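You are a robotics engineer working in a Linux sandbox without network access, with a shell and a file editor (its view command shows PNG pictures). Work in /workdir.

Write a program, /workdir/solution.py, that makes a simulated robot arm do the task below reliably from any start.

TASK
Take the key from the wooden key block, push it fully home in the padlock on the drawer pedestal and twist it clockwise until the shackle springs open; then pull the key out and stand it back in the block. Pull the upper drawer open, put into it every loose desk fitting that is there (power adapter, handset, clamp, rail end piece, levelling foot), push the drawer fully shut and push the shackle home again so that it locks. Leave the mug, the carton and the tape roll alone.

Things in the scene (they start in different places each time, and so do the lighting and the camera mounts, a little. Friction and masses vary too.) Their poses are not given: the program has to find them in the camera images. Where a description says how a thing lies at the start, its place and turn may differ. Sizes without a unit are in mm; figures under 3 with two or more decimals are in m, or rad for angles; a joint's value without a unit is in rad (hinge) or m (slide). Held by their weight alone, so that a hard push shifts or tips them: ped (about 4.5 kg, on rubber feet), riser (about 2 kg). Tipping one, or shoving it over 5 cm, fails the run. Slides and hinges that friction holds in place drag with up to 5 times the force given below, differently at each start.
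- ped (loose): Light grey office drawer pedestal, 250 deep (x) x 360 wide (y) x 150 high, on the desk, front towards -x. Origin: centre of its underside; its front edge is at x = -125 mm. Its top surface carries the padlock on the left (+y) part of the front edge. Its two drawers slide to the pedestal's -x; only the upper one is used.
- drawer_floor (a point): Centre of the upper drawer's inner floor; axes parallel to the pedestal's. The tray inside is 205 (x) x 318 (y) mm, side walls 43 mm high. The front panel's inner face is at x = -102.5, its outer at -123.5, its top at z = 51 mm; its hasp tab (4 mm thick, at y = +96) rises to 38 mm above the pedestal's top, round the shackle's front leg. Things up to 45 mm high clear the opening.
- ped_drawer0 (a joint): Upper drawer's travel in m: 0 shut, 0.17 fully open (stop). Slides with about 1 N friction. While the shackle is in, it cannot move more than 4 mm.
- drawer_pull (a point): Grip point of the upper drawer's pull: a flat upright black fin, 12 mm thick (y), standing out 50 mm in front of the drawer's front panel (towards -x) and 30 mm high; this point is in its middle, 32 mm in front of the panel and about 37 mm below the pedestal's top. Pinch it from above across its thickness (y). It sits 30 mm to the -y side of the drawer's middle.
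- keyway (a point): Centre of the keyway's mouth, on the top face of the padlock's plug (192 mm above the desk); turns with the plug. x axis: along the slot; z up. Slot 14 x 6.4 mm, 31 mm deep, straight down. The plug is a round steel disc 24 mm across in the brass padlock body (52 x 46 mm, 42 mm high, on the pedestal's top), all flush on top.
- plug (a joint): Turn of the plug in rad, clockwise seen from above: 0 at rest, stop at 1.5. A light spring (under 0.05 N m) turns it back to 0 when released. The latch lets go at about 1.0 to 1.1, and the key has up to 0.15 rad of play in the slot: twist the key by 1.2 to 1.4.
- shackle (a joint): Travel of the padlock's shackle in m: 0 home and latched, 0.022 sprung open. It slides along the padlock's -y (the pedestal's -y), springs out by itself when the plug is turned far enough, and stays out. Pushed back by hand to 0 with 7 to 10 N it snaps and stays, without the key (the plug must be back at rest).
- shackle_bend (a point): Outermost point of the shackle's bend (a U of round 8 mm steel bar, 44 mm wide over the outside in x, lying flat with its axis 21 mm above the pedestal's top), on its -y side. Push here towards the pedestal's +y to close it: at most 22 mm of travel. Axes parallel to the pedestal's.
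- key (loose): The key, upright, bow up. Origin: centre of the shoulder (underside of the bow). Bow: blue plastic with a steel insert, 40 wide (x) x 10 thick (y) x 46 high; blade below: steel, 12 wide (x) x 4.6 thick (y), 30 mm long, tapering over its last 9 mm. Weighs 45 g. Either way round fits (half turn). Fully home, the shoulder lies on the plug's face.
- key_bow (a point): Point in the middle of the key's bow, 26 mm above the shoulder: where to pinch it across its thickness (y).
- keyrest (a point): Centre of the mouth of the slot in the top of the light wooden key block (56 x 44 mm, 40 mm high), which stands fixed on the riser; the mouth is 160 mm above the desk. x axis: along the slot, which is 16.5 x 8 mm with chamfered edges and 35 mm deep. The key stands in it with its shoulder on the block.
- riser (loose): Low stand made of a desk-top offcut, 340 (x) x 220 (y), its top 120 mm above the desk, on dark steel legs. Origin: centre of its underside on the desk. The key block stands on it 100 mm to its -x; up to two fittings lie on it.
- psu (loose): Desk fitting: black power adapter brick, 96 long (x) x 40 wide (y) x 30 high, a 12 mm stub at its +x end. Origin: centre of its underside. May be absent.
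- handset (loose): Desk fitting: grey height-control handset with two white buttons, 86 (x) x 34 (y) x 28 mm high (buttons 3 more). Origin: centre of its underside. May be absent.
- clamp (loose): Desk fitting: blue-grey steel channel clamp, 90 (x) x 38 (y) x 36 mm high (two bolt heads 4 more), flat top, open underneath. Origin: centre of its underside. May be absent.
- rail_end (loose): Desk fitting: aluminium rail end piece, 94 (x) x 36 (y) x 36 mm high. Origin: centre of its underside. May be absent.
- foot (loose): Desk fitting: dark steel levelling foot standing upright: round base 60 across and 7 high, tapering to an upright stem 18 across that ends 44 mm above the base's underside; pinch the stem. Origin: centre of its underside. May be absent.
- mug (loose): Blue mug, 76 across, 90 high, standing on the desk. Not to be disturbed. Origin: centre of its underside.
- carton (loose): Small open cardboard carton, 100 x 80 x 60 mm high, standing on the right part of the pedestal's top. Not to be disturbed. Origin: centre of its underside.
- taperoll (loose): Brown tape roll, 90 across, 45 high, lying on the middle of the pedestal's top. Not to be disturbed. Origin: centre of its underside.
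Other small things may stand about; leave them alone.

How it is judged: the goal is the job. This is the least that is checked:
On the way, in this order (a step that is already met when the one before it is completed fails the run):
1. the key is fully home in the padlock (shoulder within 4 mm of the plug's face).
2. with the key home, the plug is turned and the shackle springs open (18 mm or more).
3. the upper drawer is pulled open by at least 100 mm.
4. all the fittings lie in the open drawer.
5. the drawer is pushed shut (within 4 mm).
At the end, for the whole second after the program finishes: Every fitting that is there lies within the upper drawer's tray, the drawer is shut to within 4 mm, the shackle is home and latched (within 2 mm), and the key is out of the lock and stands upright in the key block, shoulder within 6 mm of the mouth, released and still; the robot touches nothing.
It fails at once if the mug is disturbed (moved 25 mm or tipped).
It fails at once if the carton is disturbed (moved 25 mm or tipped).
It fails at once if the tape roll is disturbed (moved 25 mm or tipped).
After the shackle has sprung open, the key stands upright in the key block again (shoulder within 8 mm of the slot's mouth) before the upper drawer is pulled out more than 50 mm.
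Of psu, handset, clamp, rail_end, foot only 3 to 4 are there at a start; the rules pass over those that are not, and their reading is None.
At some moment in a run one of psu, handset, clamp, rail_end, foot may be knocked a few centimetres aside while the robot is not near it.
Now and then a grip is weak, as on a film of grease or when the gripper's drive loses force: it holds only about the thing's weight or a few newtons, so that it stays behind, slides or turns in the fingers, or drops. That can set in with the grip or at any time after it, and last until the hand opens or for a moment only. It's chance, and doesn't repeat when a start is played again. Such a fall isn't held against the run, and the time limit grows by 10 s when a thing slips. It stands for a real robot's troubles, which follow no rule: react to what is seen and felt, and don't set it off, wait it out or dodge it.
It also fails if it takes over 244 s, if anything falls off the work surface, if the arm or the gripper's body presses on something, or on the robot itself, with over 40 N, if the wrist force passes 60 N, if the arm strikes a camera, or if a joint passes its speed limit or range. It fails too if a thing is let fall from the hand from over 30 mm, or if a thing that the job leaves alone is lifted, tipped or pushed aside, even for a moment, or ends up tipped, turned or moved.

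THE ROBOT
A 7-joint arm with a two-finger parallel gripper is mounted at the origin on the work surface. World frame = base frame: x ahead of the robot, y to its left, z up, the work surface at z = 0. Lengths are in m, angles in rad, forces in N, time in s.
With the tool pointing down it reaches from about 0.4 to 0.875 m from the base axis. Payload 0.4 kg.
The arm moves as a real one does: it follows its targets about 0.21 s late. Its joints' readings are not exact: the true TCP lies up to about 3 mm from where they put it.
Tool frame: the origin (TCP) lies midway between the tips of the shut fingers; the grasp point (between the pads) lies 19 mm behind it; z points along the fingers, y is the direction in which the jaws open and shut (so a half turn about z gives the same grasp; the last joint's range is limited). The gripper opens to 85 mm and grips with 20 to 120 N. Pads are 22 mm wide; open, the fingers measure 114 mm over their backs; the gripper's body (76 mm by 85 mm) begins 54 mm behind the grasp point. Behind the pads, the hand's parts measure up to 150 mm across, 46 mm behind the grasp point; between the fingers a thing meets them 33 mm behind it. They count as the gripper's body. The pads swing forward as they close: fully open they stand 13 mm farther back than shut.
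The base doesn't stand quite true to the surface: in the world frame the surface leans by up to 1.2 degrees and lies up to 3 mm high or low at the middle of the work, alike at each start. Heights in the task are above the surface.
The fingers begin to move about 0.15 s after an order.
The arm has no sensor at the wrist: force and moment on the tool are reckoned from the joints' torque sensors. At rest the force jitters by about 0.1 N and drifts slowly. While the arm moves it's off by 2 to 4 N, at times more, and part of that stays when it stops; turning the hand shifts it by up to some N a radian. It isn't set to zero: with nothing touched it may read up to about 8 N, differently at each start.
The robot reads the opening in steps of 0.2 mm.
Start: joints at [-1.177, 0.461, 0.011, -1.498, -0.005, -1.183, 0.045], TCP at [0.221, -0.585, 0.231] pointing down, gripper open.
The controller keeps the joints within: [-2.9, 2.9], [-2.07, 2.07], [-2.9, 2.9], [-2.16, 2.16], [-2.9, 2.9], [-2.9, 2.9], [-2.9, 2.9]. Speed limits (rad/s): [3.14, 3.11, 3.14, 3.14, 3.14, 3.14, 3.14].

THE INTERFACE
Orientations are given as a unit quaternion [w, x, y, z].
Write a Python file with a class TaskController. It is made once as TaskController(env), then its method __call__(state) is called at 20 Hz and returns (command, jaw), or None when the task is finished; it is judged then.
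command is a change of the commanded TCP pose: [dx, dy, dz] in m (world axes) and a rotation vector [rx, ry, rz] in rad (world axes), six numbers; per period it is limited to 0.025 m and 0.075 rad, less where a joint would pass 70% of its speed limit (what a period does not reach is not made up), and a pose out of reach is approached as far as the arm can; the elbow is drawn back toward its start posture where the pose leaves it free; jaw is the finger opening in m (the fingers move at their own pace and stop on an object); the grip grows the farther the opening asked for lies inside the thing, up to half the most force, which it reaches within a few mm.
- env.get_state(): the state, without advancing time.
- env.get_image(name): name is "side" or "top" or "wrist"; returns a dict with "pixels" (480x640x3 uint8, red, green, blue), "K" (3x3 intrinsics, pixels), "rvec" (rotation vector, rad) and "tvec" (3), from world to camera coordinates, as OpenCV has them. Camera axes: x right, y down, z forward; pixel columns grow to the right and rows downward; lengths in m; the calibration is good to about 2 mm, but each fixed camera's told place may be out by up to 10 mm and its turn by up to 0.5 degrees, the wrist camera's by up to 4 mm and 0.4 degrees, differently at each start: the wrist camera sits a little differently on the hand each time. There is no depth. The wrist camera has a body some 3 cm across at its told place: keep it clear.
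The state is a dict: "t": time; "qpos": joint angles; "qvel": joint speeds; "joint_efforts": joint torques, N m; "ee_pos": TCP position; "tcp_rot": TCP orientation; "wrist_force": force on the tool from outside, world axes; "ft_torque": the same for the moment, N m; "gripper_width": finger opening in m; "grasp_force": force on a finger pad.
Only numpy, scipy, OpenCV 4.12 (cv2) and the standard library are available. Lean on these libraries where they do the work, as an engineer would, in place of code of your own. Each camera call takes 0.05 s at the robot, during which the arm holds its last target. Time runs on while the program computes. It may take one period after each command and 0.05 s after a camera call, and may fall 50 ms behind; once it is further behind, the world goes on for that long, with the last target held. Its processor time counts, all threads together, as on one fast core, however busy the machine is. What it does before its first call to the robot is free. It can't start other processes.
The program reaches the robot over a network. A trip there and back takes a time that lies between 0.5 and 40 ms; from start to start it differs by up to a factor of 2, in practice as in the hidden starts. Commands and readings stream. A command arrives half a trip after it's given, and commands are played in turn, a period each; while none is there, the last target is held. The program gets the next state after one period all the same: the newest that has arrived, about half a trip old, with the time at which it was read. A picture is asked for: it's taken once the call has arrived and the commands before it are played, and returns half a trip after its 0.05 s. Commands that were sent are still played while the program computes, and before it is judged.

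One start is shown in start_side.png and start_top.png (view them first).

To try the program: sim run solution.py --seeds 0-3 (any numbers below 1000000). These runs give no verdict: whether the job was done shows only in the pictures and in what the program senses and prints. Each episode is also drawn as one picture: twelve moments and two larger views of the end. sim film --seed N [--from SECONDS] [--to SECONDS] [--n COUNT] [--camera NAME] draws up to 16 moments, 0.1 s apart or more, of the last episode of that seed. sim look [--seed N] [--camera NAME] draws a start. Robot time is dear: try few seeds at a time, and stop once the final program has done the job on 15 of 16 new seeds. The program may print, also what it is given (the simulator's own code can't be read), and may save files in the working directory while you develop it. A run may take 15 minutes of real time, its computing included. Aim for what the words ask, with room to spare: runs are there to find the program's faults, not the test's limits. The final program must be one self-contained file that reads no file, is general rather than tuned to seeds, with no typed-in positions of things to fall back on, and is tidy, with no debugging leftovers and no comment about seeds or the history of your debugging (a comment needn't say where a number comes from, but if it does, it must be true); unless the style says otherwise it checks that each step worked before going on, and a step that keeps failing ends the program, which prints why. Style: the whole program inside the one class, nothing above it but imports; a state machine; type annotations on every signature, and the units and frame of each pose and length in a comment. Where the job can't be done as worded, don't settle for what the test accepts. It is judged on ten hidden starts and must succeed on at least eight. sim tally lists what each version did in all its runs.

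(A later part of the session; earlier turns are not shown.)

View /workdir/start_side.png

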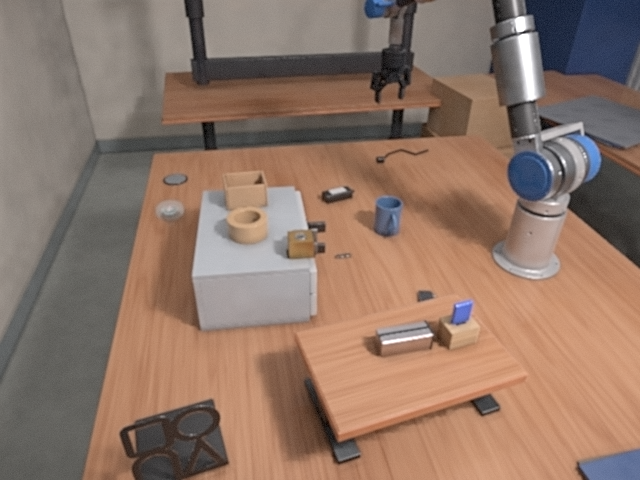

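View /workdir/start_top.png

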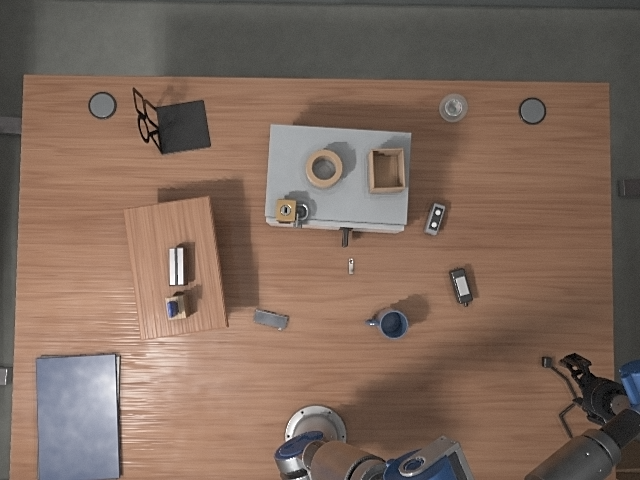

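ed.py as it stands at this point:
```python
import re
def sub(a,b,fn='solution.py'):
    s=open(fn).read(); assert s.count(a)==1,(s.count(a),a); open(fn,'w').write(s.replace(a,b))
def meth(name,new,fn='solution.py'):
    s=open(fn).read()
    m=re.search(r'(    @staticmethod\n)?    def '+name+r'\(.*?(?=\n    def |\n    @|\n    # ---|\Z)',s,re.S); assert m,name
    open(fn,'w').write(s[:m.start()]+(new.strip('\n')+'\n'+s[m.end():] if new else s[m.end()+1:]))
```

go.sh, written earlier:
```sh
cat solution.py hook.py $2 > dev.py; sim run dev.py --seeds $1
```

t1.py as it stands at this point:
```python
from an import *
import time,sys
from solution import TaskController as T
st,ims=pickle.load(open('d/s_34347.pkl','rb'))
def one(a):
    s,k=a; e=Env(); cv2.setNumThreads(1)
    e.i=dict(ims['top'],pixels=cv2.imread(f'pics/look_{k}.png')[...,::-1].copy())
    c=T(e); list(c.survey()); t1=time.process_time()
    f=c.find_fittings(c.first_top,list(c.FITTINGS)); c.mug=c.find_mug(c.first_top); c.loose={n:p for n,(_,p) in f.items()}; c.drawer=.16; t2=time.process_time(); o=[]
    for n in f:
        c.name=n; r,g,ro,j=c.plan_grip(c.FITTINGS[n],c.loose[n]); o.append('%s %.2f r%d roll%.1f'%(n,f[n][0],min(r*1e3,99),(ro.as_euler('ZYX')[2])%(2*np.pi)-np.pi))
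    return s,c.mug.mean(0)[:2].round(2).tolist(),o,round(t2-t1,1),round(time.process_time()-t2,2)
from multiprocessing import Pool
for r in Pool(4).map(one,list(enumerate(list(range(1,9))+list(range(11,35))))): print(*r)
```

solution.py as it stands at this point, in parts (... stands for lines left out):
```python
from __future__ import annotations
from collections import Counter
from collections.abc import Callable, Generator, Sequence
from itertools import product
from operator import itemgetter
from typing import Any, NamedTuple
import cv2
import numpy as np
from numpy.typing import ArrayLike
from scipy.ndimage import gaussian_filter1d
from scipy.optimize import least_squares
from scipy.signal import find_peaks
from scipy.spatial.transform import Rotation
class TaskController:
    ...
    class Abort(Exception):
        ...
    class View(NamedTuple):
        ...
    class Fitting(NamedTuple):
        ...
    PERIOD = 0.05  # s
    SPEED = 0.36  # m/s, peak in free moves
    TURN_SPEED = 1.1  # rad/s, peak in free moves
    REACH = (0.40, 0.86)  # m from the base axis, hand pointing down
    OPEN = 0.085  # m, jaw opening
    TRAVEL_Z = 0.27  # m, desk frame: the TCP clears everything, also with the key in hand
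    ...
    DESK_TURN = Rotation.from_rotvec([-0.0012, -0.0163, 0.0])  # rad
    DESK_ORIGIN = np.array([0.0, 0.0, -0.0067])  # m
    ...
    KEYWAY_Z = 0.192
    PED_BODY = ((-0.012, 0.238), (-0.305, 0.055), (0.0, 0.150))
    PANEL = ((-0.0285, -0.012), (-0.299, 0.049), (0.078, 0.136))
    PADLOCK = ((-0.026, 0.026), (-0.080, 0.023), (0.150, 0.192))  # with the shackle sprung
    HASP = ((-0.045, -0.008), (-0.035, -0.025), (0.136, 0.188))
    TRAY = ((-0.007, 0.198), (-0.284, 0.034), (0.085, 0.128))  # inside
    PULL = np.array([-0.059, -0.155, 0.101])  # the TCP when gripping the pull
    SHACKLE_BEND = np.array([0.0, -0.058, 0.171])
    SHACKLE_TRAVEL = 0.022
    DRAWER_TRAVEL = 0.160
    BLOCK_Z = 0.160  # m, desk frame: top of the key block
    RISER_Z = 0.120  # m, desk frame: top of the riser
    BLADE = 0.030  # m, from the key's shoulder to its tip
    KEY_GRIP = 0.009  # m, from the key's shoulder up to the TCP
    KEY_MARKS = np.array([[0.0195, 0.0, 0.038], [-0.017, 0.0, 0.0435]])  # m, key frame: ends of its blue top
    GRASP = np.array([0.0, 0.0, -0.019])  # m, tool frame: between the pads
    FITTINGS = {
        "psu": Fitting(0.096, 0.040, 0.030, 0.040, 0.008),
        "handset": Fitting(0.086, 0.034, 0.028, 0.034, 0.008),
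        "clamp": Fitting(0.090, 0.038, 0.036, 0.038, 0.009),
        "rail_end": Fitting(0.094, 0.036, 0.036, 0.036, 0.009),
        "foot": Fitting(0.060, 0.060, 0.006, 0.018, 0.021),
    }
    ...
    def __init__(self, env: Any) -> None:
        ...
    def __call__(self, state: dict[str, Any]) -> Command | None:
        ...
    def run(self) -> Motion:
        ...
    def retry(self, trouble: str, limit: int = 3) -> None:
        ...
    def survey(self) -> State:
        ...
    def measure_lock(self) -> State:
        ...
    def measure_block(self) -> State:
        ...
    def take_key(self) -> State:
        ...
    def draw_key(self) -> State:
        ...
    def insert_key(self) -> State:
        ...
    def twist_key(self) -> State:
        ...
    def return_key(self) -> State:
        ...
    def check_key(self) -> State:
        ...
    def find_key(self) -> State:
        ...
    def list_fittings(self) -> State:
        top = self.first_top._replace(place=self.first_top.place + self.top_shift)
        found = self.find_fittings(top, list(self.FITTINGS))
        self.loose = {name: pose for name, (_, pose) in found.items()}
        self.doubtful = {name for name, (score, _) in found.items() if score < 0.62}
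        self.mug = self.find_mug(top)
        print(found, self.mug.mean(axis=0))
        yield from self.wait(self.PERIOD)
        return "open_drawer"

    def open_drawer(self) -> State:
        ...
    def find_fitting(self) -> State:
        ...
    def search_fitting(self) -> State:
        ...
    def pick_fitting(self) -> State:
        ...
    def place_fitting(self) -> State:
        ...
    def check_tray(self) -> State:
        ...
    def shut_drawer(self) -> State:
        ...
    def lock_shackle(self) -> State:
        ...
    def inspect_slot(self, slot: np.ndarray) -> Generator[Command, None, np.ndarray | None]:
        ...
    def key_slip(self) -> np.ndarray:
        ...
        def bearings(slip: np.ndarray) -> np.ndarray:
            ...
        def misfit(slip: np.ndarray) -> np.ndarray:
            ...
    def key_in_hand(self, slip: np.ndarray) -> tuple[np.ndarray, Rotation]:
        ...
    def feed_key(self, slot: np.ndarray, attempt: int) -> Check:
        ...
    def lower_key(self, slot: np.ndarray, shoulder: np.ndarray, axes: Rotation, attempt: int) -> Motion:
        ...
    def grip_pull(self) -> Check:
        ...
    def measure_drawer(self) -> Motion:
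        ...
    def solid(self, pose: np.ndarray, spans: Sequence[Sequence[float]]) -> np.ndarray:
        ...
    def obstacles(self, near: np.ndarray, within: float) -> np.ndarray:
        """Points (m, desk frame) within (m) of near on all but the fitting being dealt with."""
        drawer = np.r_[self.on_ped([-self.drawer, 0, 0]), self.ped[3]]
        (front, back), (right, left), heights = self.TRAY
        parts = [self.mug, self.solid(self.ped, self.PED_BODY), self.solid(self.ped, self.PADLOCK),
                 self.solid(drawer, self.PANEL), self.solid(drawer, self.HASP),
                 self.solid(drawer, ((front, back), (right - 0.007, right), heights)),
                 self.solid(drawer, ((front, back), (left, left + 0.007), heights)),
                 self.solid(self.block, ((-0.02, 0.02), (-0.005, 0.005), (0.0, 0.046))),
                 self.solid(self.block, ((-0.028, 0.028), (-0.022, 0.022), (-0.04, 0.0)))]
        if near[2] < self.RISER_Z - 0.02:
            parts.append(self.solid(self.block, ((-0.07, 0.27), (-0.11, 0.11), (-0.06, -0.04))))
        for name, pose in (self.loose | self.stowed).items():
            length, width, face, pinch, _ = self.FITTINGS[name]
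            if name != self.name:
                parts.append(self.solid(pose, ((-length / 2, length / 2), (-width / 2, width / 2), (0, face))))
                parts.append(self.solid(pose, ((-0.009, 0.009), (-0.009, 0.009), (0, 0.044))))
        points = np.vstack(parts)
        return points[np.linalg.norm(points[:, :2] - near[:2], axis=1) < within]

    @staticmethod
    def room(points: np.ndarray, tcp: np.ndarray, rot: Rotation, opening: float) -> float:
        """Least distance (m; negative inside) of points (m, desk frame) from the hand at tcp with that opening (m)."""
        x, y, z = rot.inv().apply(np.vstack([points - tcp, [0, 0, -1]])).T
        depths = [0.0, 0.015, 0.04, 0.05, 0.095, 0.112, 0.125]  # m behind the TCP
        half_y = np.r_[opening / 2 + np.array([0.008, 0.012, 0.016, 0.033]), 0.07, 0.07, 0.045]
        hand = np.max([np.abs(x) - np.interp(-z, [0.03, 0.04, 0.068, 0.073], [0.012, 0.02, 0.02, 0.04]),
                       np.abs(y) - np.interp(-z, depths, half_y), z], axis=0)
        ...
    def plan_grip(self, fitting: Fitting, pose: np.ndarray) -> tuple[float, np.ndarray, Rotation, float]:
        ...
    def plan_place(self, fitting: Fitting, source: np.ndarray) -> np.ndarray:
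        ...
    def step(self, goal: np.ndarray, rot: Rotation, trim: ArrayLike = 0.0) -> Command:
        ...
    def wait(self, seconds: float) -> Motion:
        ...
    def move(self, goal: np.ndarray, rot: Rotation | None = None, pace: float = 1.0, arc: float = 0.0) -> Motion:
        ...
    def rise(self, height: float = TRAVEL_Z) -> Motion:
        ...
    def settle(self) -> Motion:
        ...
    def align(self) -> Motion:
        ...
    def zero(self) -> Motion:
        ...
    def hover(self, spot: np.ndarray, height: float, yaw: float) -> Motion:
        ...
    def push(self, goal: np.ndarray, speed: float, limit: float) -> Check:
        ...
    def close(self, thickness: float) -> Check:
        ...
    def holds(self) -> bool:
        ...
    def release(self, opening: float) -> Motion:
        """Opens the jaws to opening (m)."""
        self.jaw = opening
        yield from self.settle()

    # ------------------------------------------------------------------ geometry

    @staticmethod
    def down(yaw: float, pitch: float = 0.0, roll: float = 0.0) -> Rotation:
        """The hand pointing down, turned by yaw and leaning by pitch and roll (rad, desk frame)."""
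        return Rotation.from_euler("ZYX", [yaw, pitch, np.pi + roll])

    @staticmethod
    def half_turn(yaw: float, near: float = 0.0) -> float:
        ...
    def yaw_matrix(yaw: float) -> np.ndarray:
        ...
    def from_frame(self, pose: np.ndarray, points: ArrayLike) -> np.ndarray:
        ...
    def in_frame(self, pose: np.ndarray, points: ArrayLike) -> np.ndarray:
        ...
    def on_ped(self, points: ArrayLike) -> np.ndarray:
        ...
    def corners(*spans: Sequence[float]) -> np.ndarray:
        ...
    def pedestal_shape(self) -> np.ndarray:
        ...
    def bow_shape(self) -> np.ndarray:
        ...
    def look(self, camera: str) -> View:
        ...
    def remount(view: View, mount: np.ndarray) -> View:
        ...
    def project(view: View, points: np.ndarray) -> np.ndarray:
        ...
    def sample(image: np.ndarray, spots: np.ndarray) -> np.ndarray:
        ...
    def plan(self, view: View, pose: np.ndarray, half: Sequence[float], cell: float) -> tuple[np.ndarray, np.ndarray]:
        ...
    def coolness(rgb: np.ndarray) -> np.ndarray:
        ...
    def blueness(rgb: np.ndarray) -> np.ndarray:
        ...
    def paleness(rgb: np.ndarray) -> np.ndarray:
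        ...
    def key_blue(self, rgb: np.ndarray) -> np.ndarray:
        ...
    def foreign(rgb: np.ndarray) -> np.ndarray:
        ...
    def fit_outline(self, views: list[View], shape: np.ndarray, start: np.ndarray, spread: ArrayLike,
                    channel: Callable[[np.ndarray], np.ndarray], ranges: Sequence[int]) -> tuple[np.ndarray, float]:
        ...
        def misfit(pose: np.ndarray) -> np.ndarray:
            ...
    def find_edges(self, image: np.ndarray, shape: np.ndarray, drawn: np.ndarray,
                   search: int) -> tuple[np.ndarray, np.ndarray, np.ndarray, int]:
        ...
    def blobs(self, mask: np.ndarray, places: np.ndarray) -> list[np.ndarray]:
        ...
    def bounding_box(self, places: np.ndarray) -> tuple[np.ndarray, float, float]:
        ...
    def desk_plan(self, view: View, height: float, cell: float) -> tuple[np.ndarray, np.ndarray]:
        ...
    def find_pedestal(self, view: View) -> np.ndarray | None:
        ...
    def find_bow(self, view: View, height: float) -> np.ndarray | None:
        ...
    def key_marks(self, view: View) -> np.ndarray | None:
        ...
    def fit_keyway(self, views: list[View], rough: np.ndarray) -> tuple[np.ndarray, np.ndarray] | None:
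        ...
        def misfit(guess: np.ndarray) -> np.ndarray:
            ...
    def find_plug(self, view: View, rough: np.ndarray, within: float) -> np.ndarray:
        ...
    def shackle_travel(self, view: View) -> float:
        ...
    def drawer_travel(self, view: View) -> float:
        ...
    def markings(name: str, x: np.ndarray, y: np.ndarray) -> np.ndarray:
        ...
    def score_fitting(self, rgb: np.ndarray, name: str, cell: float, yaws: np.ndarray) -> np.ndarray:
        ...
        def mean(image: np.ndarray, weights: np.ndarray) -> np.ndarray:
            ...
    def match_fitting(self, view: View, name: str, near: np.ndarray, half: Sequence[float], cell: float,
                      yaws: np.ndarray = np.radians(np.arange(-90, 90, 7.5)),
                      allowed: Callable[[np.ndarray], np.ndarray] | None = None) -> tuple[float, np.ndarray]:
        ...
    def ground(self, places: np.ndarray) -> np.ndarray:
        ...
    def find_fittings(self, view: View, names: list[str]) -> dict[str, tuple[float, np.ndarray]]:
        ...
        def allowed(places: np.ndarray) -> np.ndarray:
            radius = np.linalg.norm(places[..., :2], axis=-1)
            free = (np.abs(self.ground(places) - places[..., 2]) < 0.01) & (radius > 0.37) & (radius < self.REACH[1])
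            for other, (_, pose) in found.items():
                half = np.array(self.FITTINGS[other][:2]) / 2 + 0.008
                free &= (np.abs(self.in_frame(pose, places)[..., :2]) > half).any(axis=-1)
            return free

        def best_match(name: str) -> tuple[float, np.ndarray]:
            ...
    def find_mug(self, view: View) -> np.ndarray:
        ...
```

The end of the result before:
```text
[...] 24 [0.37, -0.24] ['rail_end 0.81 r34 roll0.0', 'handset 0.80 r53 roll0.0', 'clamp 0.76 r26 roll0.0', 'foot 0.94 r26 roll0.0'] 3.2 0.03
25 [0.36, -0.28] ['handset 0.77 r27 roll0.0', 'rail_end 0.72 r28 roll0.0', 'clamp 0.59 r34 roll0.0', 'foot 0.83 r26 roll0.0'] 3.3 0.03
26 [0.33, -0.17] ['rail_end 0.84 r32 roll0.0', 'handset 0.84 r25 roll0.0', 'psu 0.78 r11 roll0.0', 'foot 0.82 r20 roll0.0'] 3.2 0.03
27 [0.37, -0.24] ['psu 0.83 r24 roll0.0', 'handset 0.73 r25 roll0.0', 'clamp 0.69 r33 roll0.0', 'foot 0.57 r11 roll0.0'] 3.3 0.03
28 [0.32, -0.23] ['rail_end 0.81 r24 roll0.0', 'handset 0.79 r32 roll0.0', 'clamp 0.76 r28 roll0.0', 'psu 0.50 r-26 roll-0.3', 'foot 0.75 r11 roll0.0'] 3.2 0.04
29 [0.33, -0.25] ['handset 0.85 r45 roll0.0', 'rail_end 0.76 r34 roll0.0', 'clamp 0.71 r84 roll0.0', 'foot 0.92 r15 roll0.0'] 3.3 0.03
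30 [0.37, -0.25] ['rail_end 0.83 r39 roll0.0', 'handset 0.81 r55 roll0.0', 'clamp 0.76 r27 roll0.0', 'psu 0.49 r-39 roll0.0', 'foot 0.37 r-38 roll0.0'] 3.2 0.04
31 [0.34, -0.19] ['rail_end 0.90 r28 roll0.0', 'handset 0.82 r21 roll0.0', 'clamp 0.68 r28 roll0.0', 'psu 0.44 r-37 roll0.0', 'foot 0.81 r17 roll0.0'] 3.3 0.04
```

```bash
cd /workdir; cat > e4.py <<'E'
from ed import *
sub('''            for other, (_, pose) in found.items():
''','''            for centre in (self.mug.mean(axis=0), self.block):
                free &= np.linalg.norm(places[..., :2] - centre[:2], axis=-1) > 0.045
            free &= ~self.over(self.ped, self.PED_BODY, places, (0.06, 0.015))
            for other, (_, pose) in found.items():
''')
meth('ground','''
    def over(self, pose: np.ndarray, spans: Sequence[Sequence[float]], places: np.ndarray,
             margin: ArrayLike = 0.0) -> np.ndarray:
        """Which places (m, desk frame) are above or below a box (m, frame of a pose) grown by margin (m)."""
        low, high = np.transpose(spans[:2])
        local = self.in_frame(pose, places)[..., :2]
        return ((local > low - margin) & (local < high + margin)).all(axis=-1)

    def ground(self, places: np.ndarray) -> np.ndarray:
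        """Height (m, desk frame) of the desk, riser, pedestal or tray at places (m, desk frame)."""
        return self.ped[2] + np.select(
            [self.over(self.block, self.RISER, places), self.over(self.ped, self.PED_BODY, places),
             self.over(self.drawer_pose(), self.TRAY, places)], [self.RISER_Z, self.PED_BODY[2][1], self.TRAY[2][0]])
''')
sub('''    BLADE = ''','''    RISER = ((-0.07, 0.27), (-0.11, 0.11), (-0.06, -0.04))  # m, key block's frame: the riser's board
    BLADE = ''')
sub('self.solid(self.block, ((-0.07, 0.27), (-0.11, 0.11), (-0.06, -0.04)))','self.solid(self.block, self.RISER)')
sub('drawer = np.r_[self.on_ped([-self.drawer, 0, 0]), self.ped[3]]','drawer = self.drawer_pose()')
sub('''    @staticmethod
    def corners''','''    def drawer_pose(self) -> np.ndarray:
        """Pose of the ped frame carried out with the drawer."""
        return np.r_[self.on_ped([-self.drawer, 0, 0]), self.ped[3]]

    @staticmethod
    def corners''')
sub('''        self.mug = self.find_mug(top)
''','')
sub('''        found = self.find_fittings(top, list''','''        self.mug = self.find_mug(top)
        found = self.find_fittings(top, list''')
sub("print(found, self.mug.mean(axis=0))","print({n: round(v[0], 2) for n, v in found.items()})")
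E
python3 e4.py; sed -i 's/    f=c.find_f/    c.mug=c.find_mug(c.first_top); f=c.find_f/' t1.py; OMP_NUM_THREADS=1 python3 t1.py | grep -E " 0\.[345][0-9] r"; sh go.sh 2-5
```

```text
0 [0.31, -0.21] ['psu 0.95 r45 roll0.0', 'rail_end 0.78 r43 roll0.0', 'handset 0.74 r37 roll0.0', 'foot 0.55 r9 roll0.0'] 3.4 0.03
1 [0.33, -0.26] ['rail_end 0.79 r34 roll0.0', 'handset 0.77 r27 roll0.0', 'clamp 0.54 r11 roll0.2', 'foot 0.84 r20 roll0.0'] 3.3 0.03
7 [0.32, -0.24] ['rail_end 0.85 r35 roll0.0', 'handset 0.76 r29 roll0.0', 'clamp 0.65 r34 roll0.0', 'foot 0.54 r9 roll0.0'] 3.3 0.03
12 [0.34, -0.27] ['rail_end 0.85 r32 roll0.0', 'clamp 0.73 r59 roll0.0', 'handset 0.70 r28 roll0.0', 'psu 0.43 r99 roll0.0', 'foot 0.95 r28 roll0.0'] 3.3 0.03
17 [0.37, -0.23] ['rail_end 0.90 r23 roll0.0', 'handset 0.82 r31 roll0.0', 'clamp 0.59 r38 roll0.0', 'foot 0.95 r25 roll0.0'] 3.3 0.03
25 [0.36, -0.28] ['handset 0.77 r27 roll0.0', 'rail_end 0.72 r28 roll0.0', 'clamp 0.59 r34 roll0.0', 'foot 0.83 r26 roll0.0'] 3.3 0.03
27 [0.37, -0.24] ['psu 0.83 r24 roll0.0', 'handset 0.73 r25 roll0.0', 'clamp 0.69 r33 roll0.0', 'foot 0.57 r11 roll0.0'] 3.3 0.03
seed 2: ran (20.71 s, 0.05 s of it while the program computed)
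  peaks (forces smoothed over 0.04 s; joint_speed as a share of its limit): {'wrist_N': 0.96, 'joint_speed': 0.35}
  printed:
    [0.0 measure_lock] d/r_72067.pkl
    keyway [ 0.6221  0.1251  0.19   -0.0019 -0.0031  0.0026  0.0011 -0.0016 -0.0037] [-0.1989  0.1551 -0.1865 -0.1147 -1.1855  0.7316 -0.1128 -0.2576  1.6039 -0.5511 -1.0079 -0.7703 -1.2426  1.0462  0.2683 -0.4101 -0.9142]
    [12.7 measure_block] [15.5 take_key] key 0.56 [-0.0005 -0.0004 -0.0001  0.0148]
    Trying again: the key slipped away.
    [16.6 find_key] key 0.57 [-0.0003  0.0006 -0.0001 -0.0008]
    key 0.0 [0. 0. 0. 0.]
    Stopped in state 'find_key': the key stands neither in its block nor in the padlock.
    [19.3 end] 
seed 3: ran (21.24 s, 0.05 s of it while the program computed)
  peaks (forces smoothed over 0.04 s; joint_speed as a share of its limit): {'wrist_N': 0.89, 'joint_speed': 0.35}
  printed:
    [0.0 measure_lock] d/r_23073.pkl
    keyway [ 0.6071  0.0587  0.1905 -0.0017 -0.001   0.0031  0.0002  0.0018  0.0011] [ 0.3572  0.0371 -0.3983  0.3501 -0.4396  0.2839 -0.5264 -0.218   1.0807 -0.4692 -0.7635 -0.6804 -0.3946  1.2478  0.038   0.461   0.2713]
    [12.5 measure_block] [15.7 take_key] key 0.59 [-0.0002  0.0002 -0.0001  0.0009]
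    Trying again: the key slipped away.
    [16.6 find_key] key 0.59 [-0.0002  0.0001 -0.0001  0.0027]
    key 0.0 [0. 0. 0. 0.]
    Stopped in state 'find_key': the key stands neither in its block nor in the padlock.
    [19.8 end] 
seed 4: ran (51.26 s, 0.11 s of it while the program computed)
  peaks (forces smoothed over 0.04 s; joint_speed as a share of its limit): {'wrist_N': 25.67, 'joint_speed': 0.34}
  printed:
    [0.0 measure_lock] d/r_83797.pkl
    keyway [ 0.5966  0.0839  0.1908 -0.0015  0.001  -0.0014  0.0006  0.0012  0.0029] [ 0.3387 -0.1926 -0.113   0.6996  0.1983 -0.7546 -0.6302  0.247   0.2663 -0.0231 -0.6071 -0.6069  0.4093 -0.5665  0.1382  0.31    0.7207]
    [12.4 measure_block] [15.1 take_key] key 0.65 [-0.0003 -0.0004 -0.0001  0.0424]
    [19.9 draw_key] [21.9 insert_key] gap 0.0 [-2.3693 -0.2942 12.0508]
    [30.5 twist_key] shackle 0.0205 0.6440649032592773 0.41924047470092773 0.6440649032592773
    [36.1 draw_key] [38.0 return_key] gap -0.0002 [-0.3743  1.1969  8.9496]
    [45.5 check_key] key 0.59 [ 0.0003  0.0012 -0.0001  0.0006]
    Trying again: the key slipped away.
    [47.2 find_key] key 0.58 [ 0.0003  0.0012 -0.0001  0.0013]
    key 0.0 [0. 0. 0. 0.]
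    Stopped in state 'find_key': the key stands neither in its block nor in the padlock.
    [49.9 end] 
seed 5: ran (55.29 s, 0.1 s of it while the program computed)
  peaks (forces smoothed over 0.04 s; joint_speed as a share of its limit): {'wrist_N': 24.86, 'joint_speed': 0.33}
  printed:
    [0.0 measure_lock] d/r_29467.pkl
    keyway [ 0.6569  0.1089  0.191  -0.0024  0.0025  0.0007 -0.0013 -0.0005 -0.0006] [ 0.1184  0.0184 -0.8902  0.462   0.2595  0.2823 -0.7815 -0.5711  1.2677 -0.1316 -0.5189 -0.9544  1.0079  0.2796 -0.3288 -0.1134 -0.1572]
    [13.2 measure_block] [16.3 take_key] key 0.65 [-0.0001 -0.     -0.0001  0.0372]
    [22.4 draw_key] [24.4 insert_key] gap 0.0004 [-1.6995  0.1543 12.3658]
    [33.0 twist_key] shackle 0.021500000000000002 0.7643891274929047 0.49975787103176117 0.7643891274929047
    [38.5 draw_key] [40.4 return_key] gap 0.0004 [0.3753 1.5646 6.7581]
    [49.4 check_key] key 0.56 [-0.0002  0.0009 -0.0001 -0.0049]
    Trying again: the key slipped away.
    [51.0 find_key] key 0.59 [-0.0002  0.0009 -0.0001 -0.0114]
    key 0.0 [0. 0. 0. 0.]
    Stopped in state 'find_key': the key stands neither in its block nor in the padlock.
    [53.9 end] 
seed 2 drawn, picture: /workdir/pics/film_11_2.png
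seed 3 drawn, picture: /workdir/pics/film_11_3.png
seed 4 drawn, picture: /workdir/pics/film_11_4.png
seed 5 drawn, picture: /workdir/pics/film_11_5.png
4 run
```

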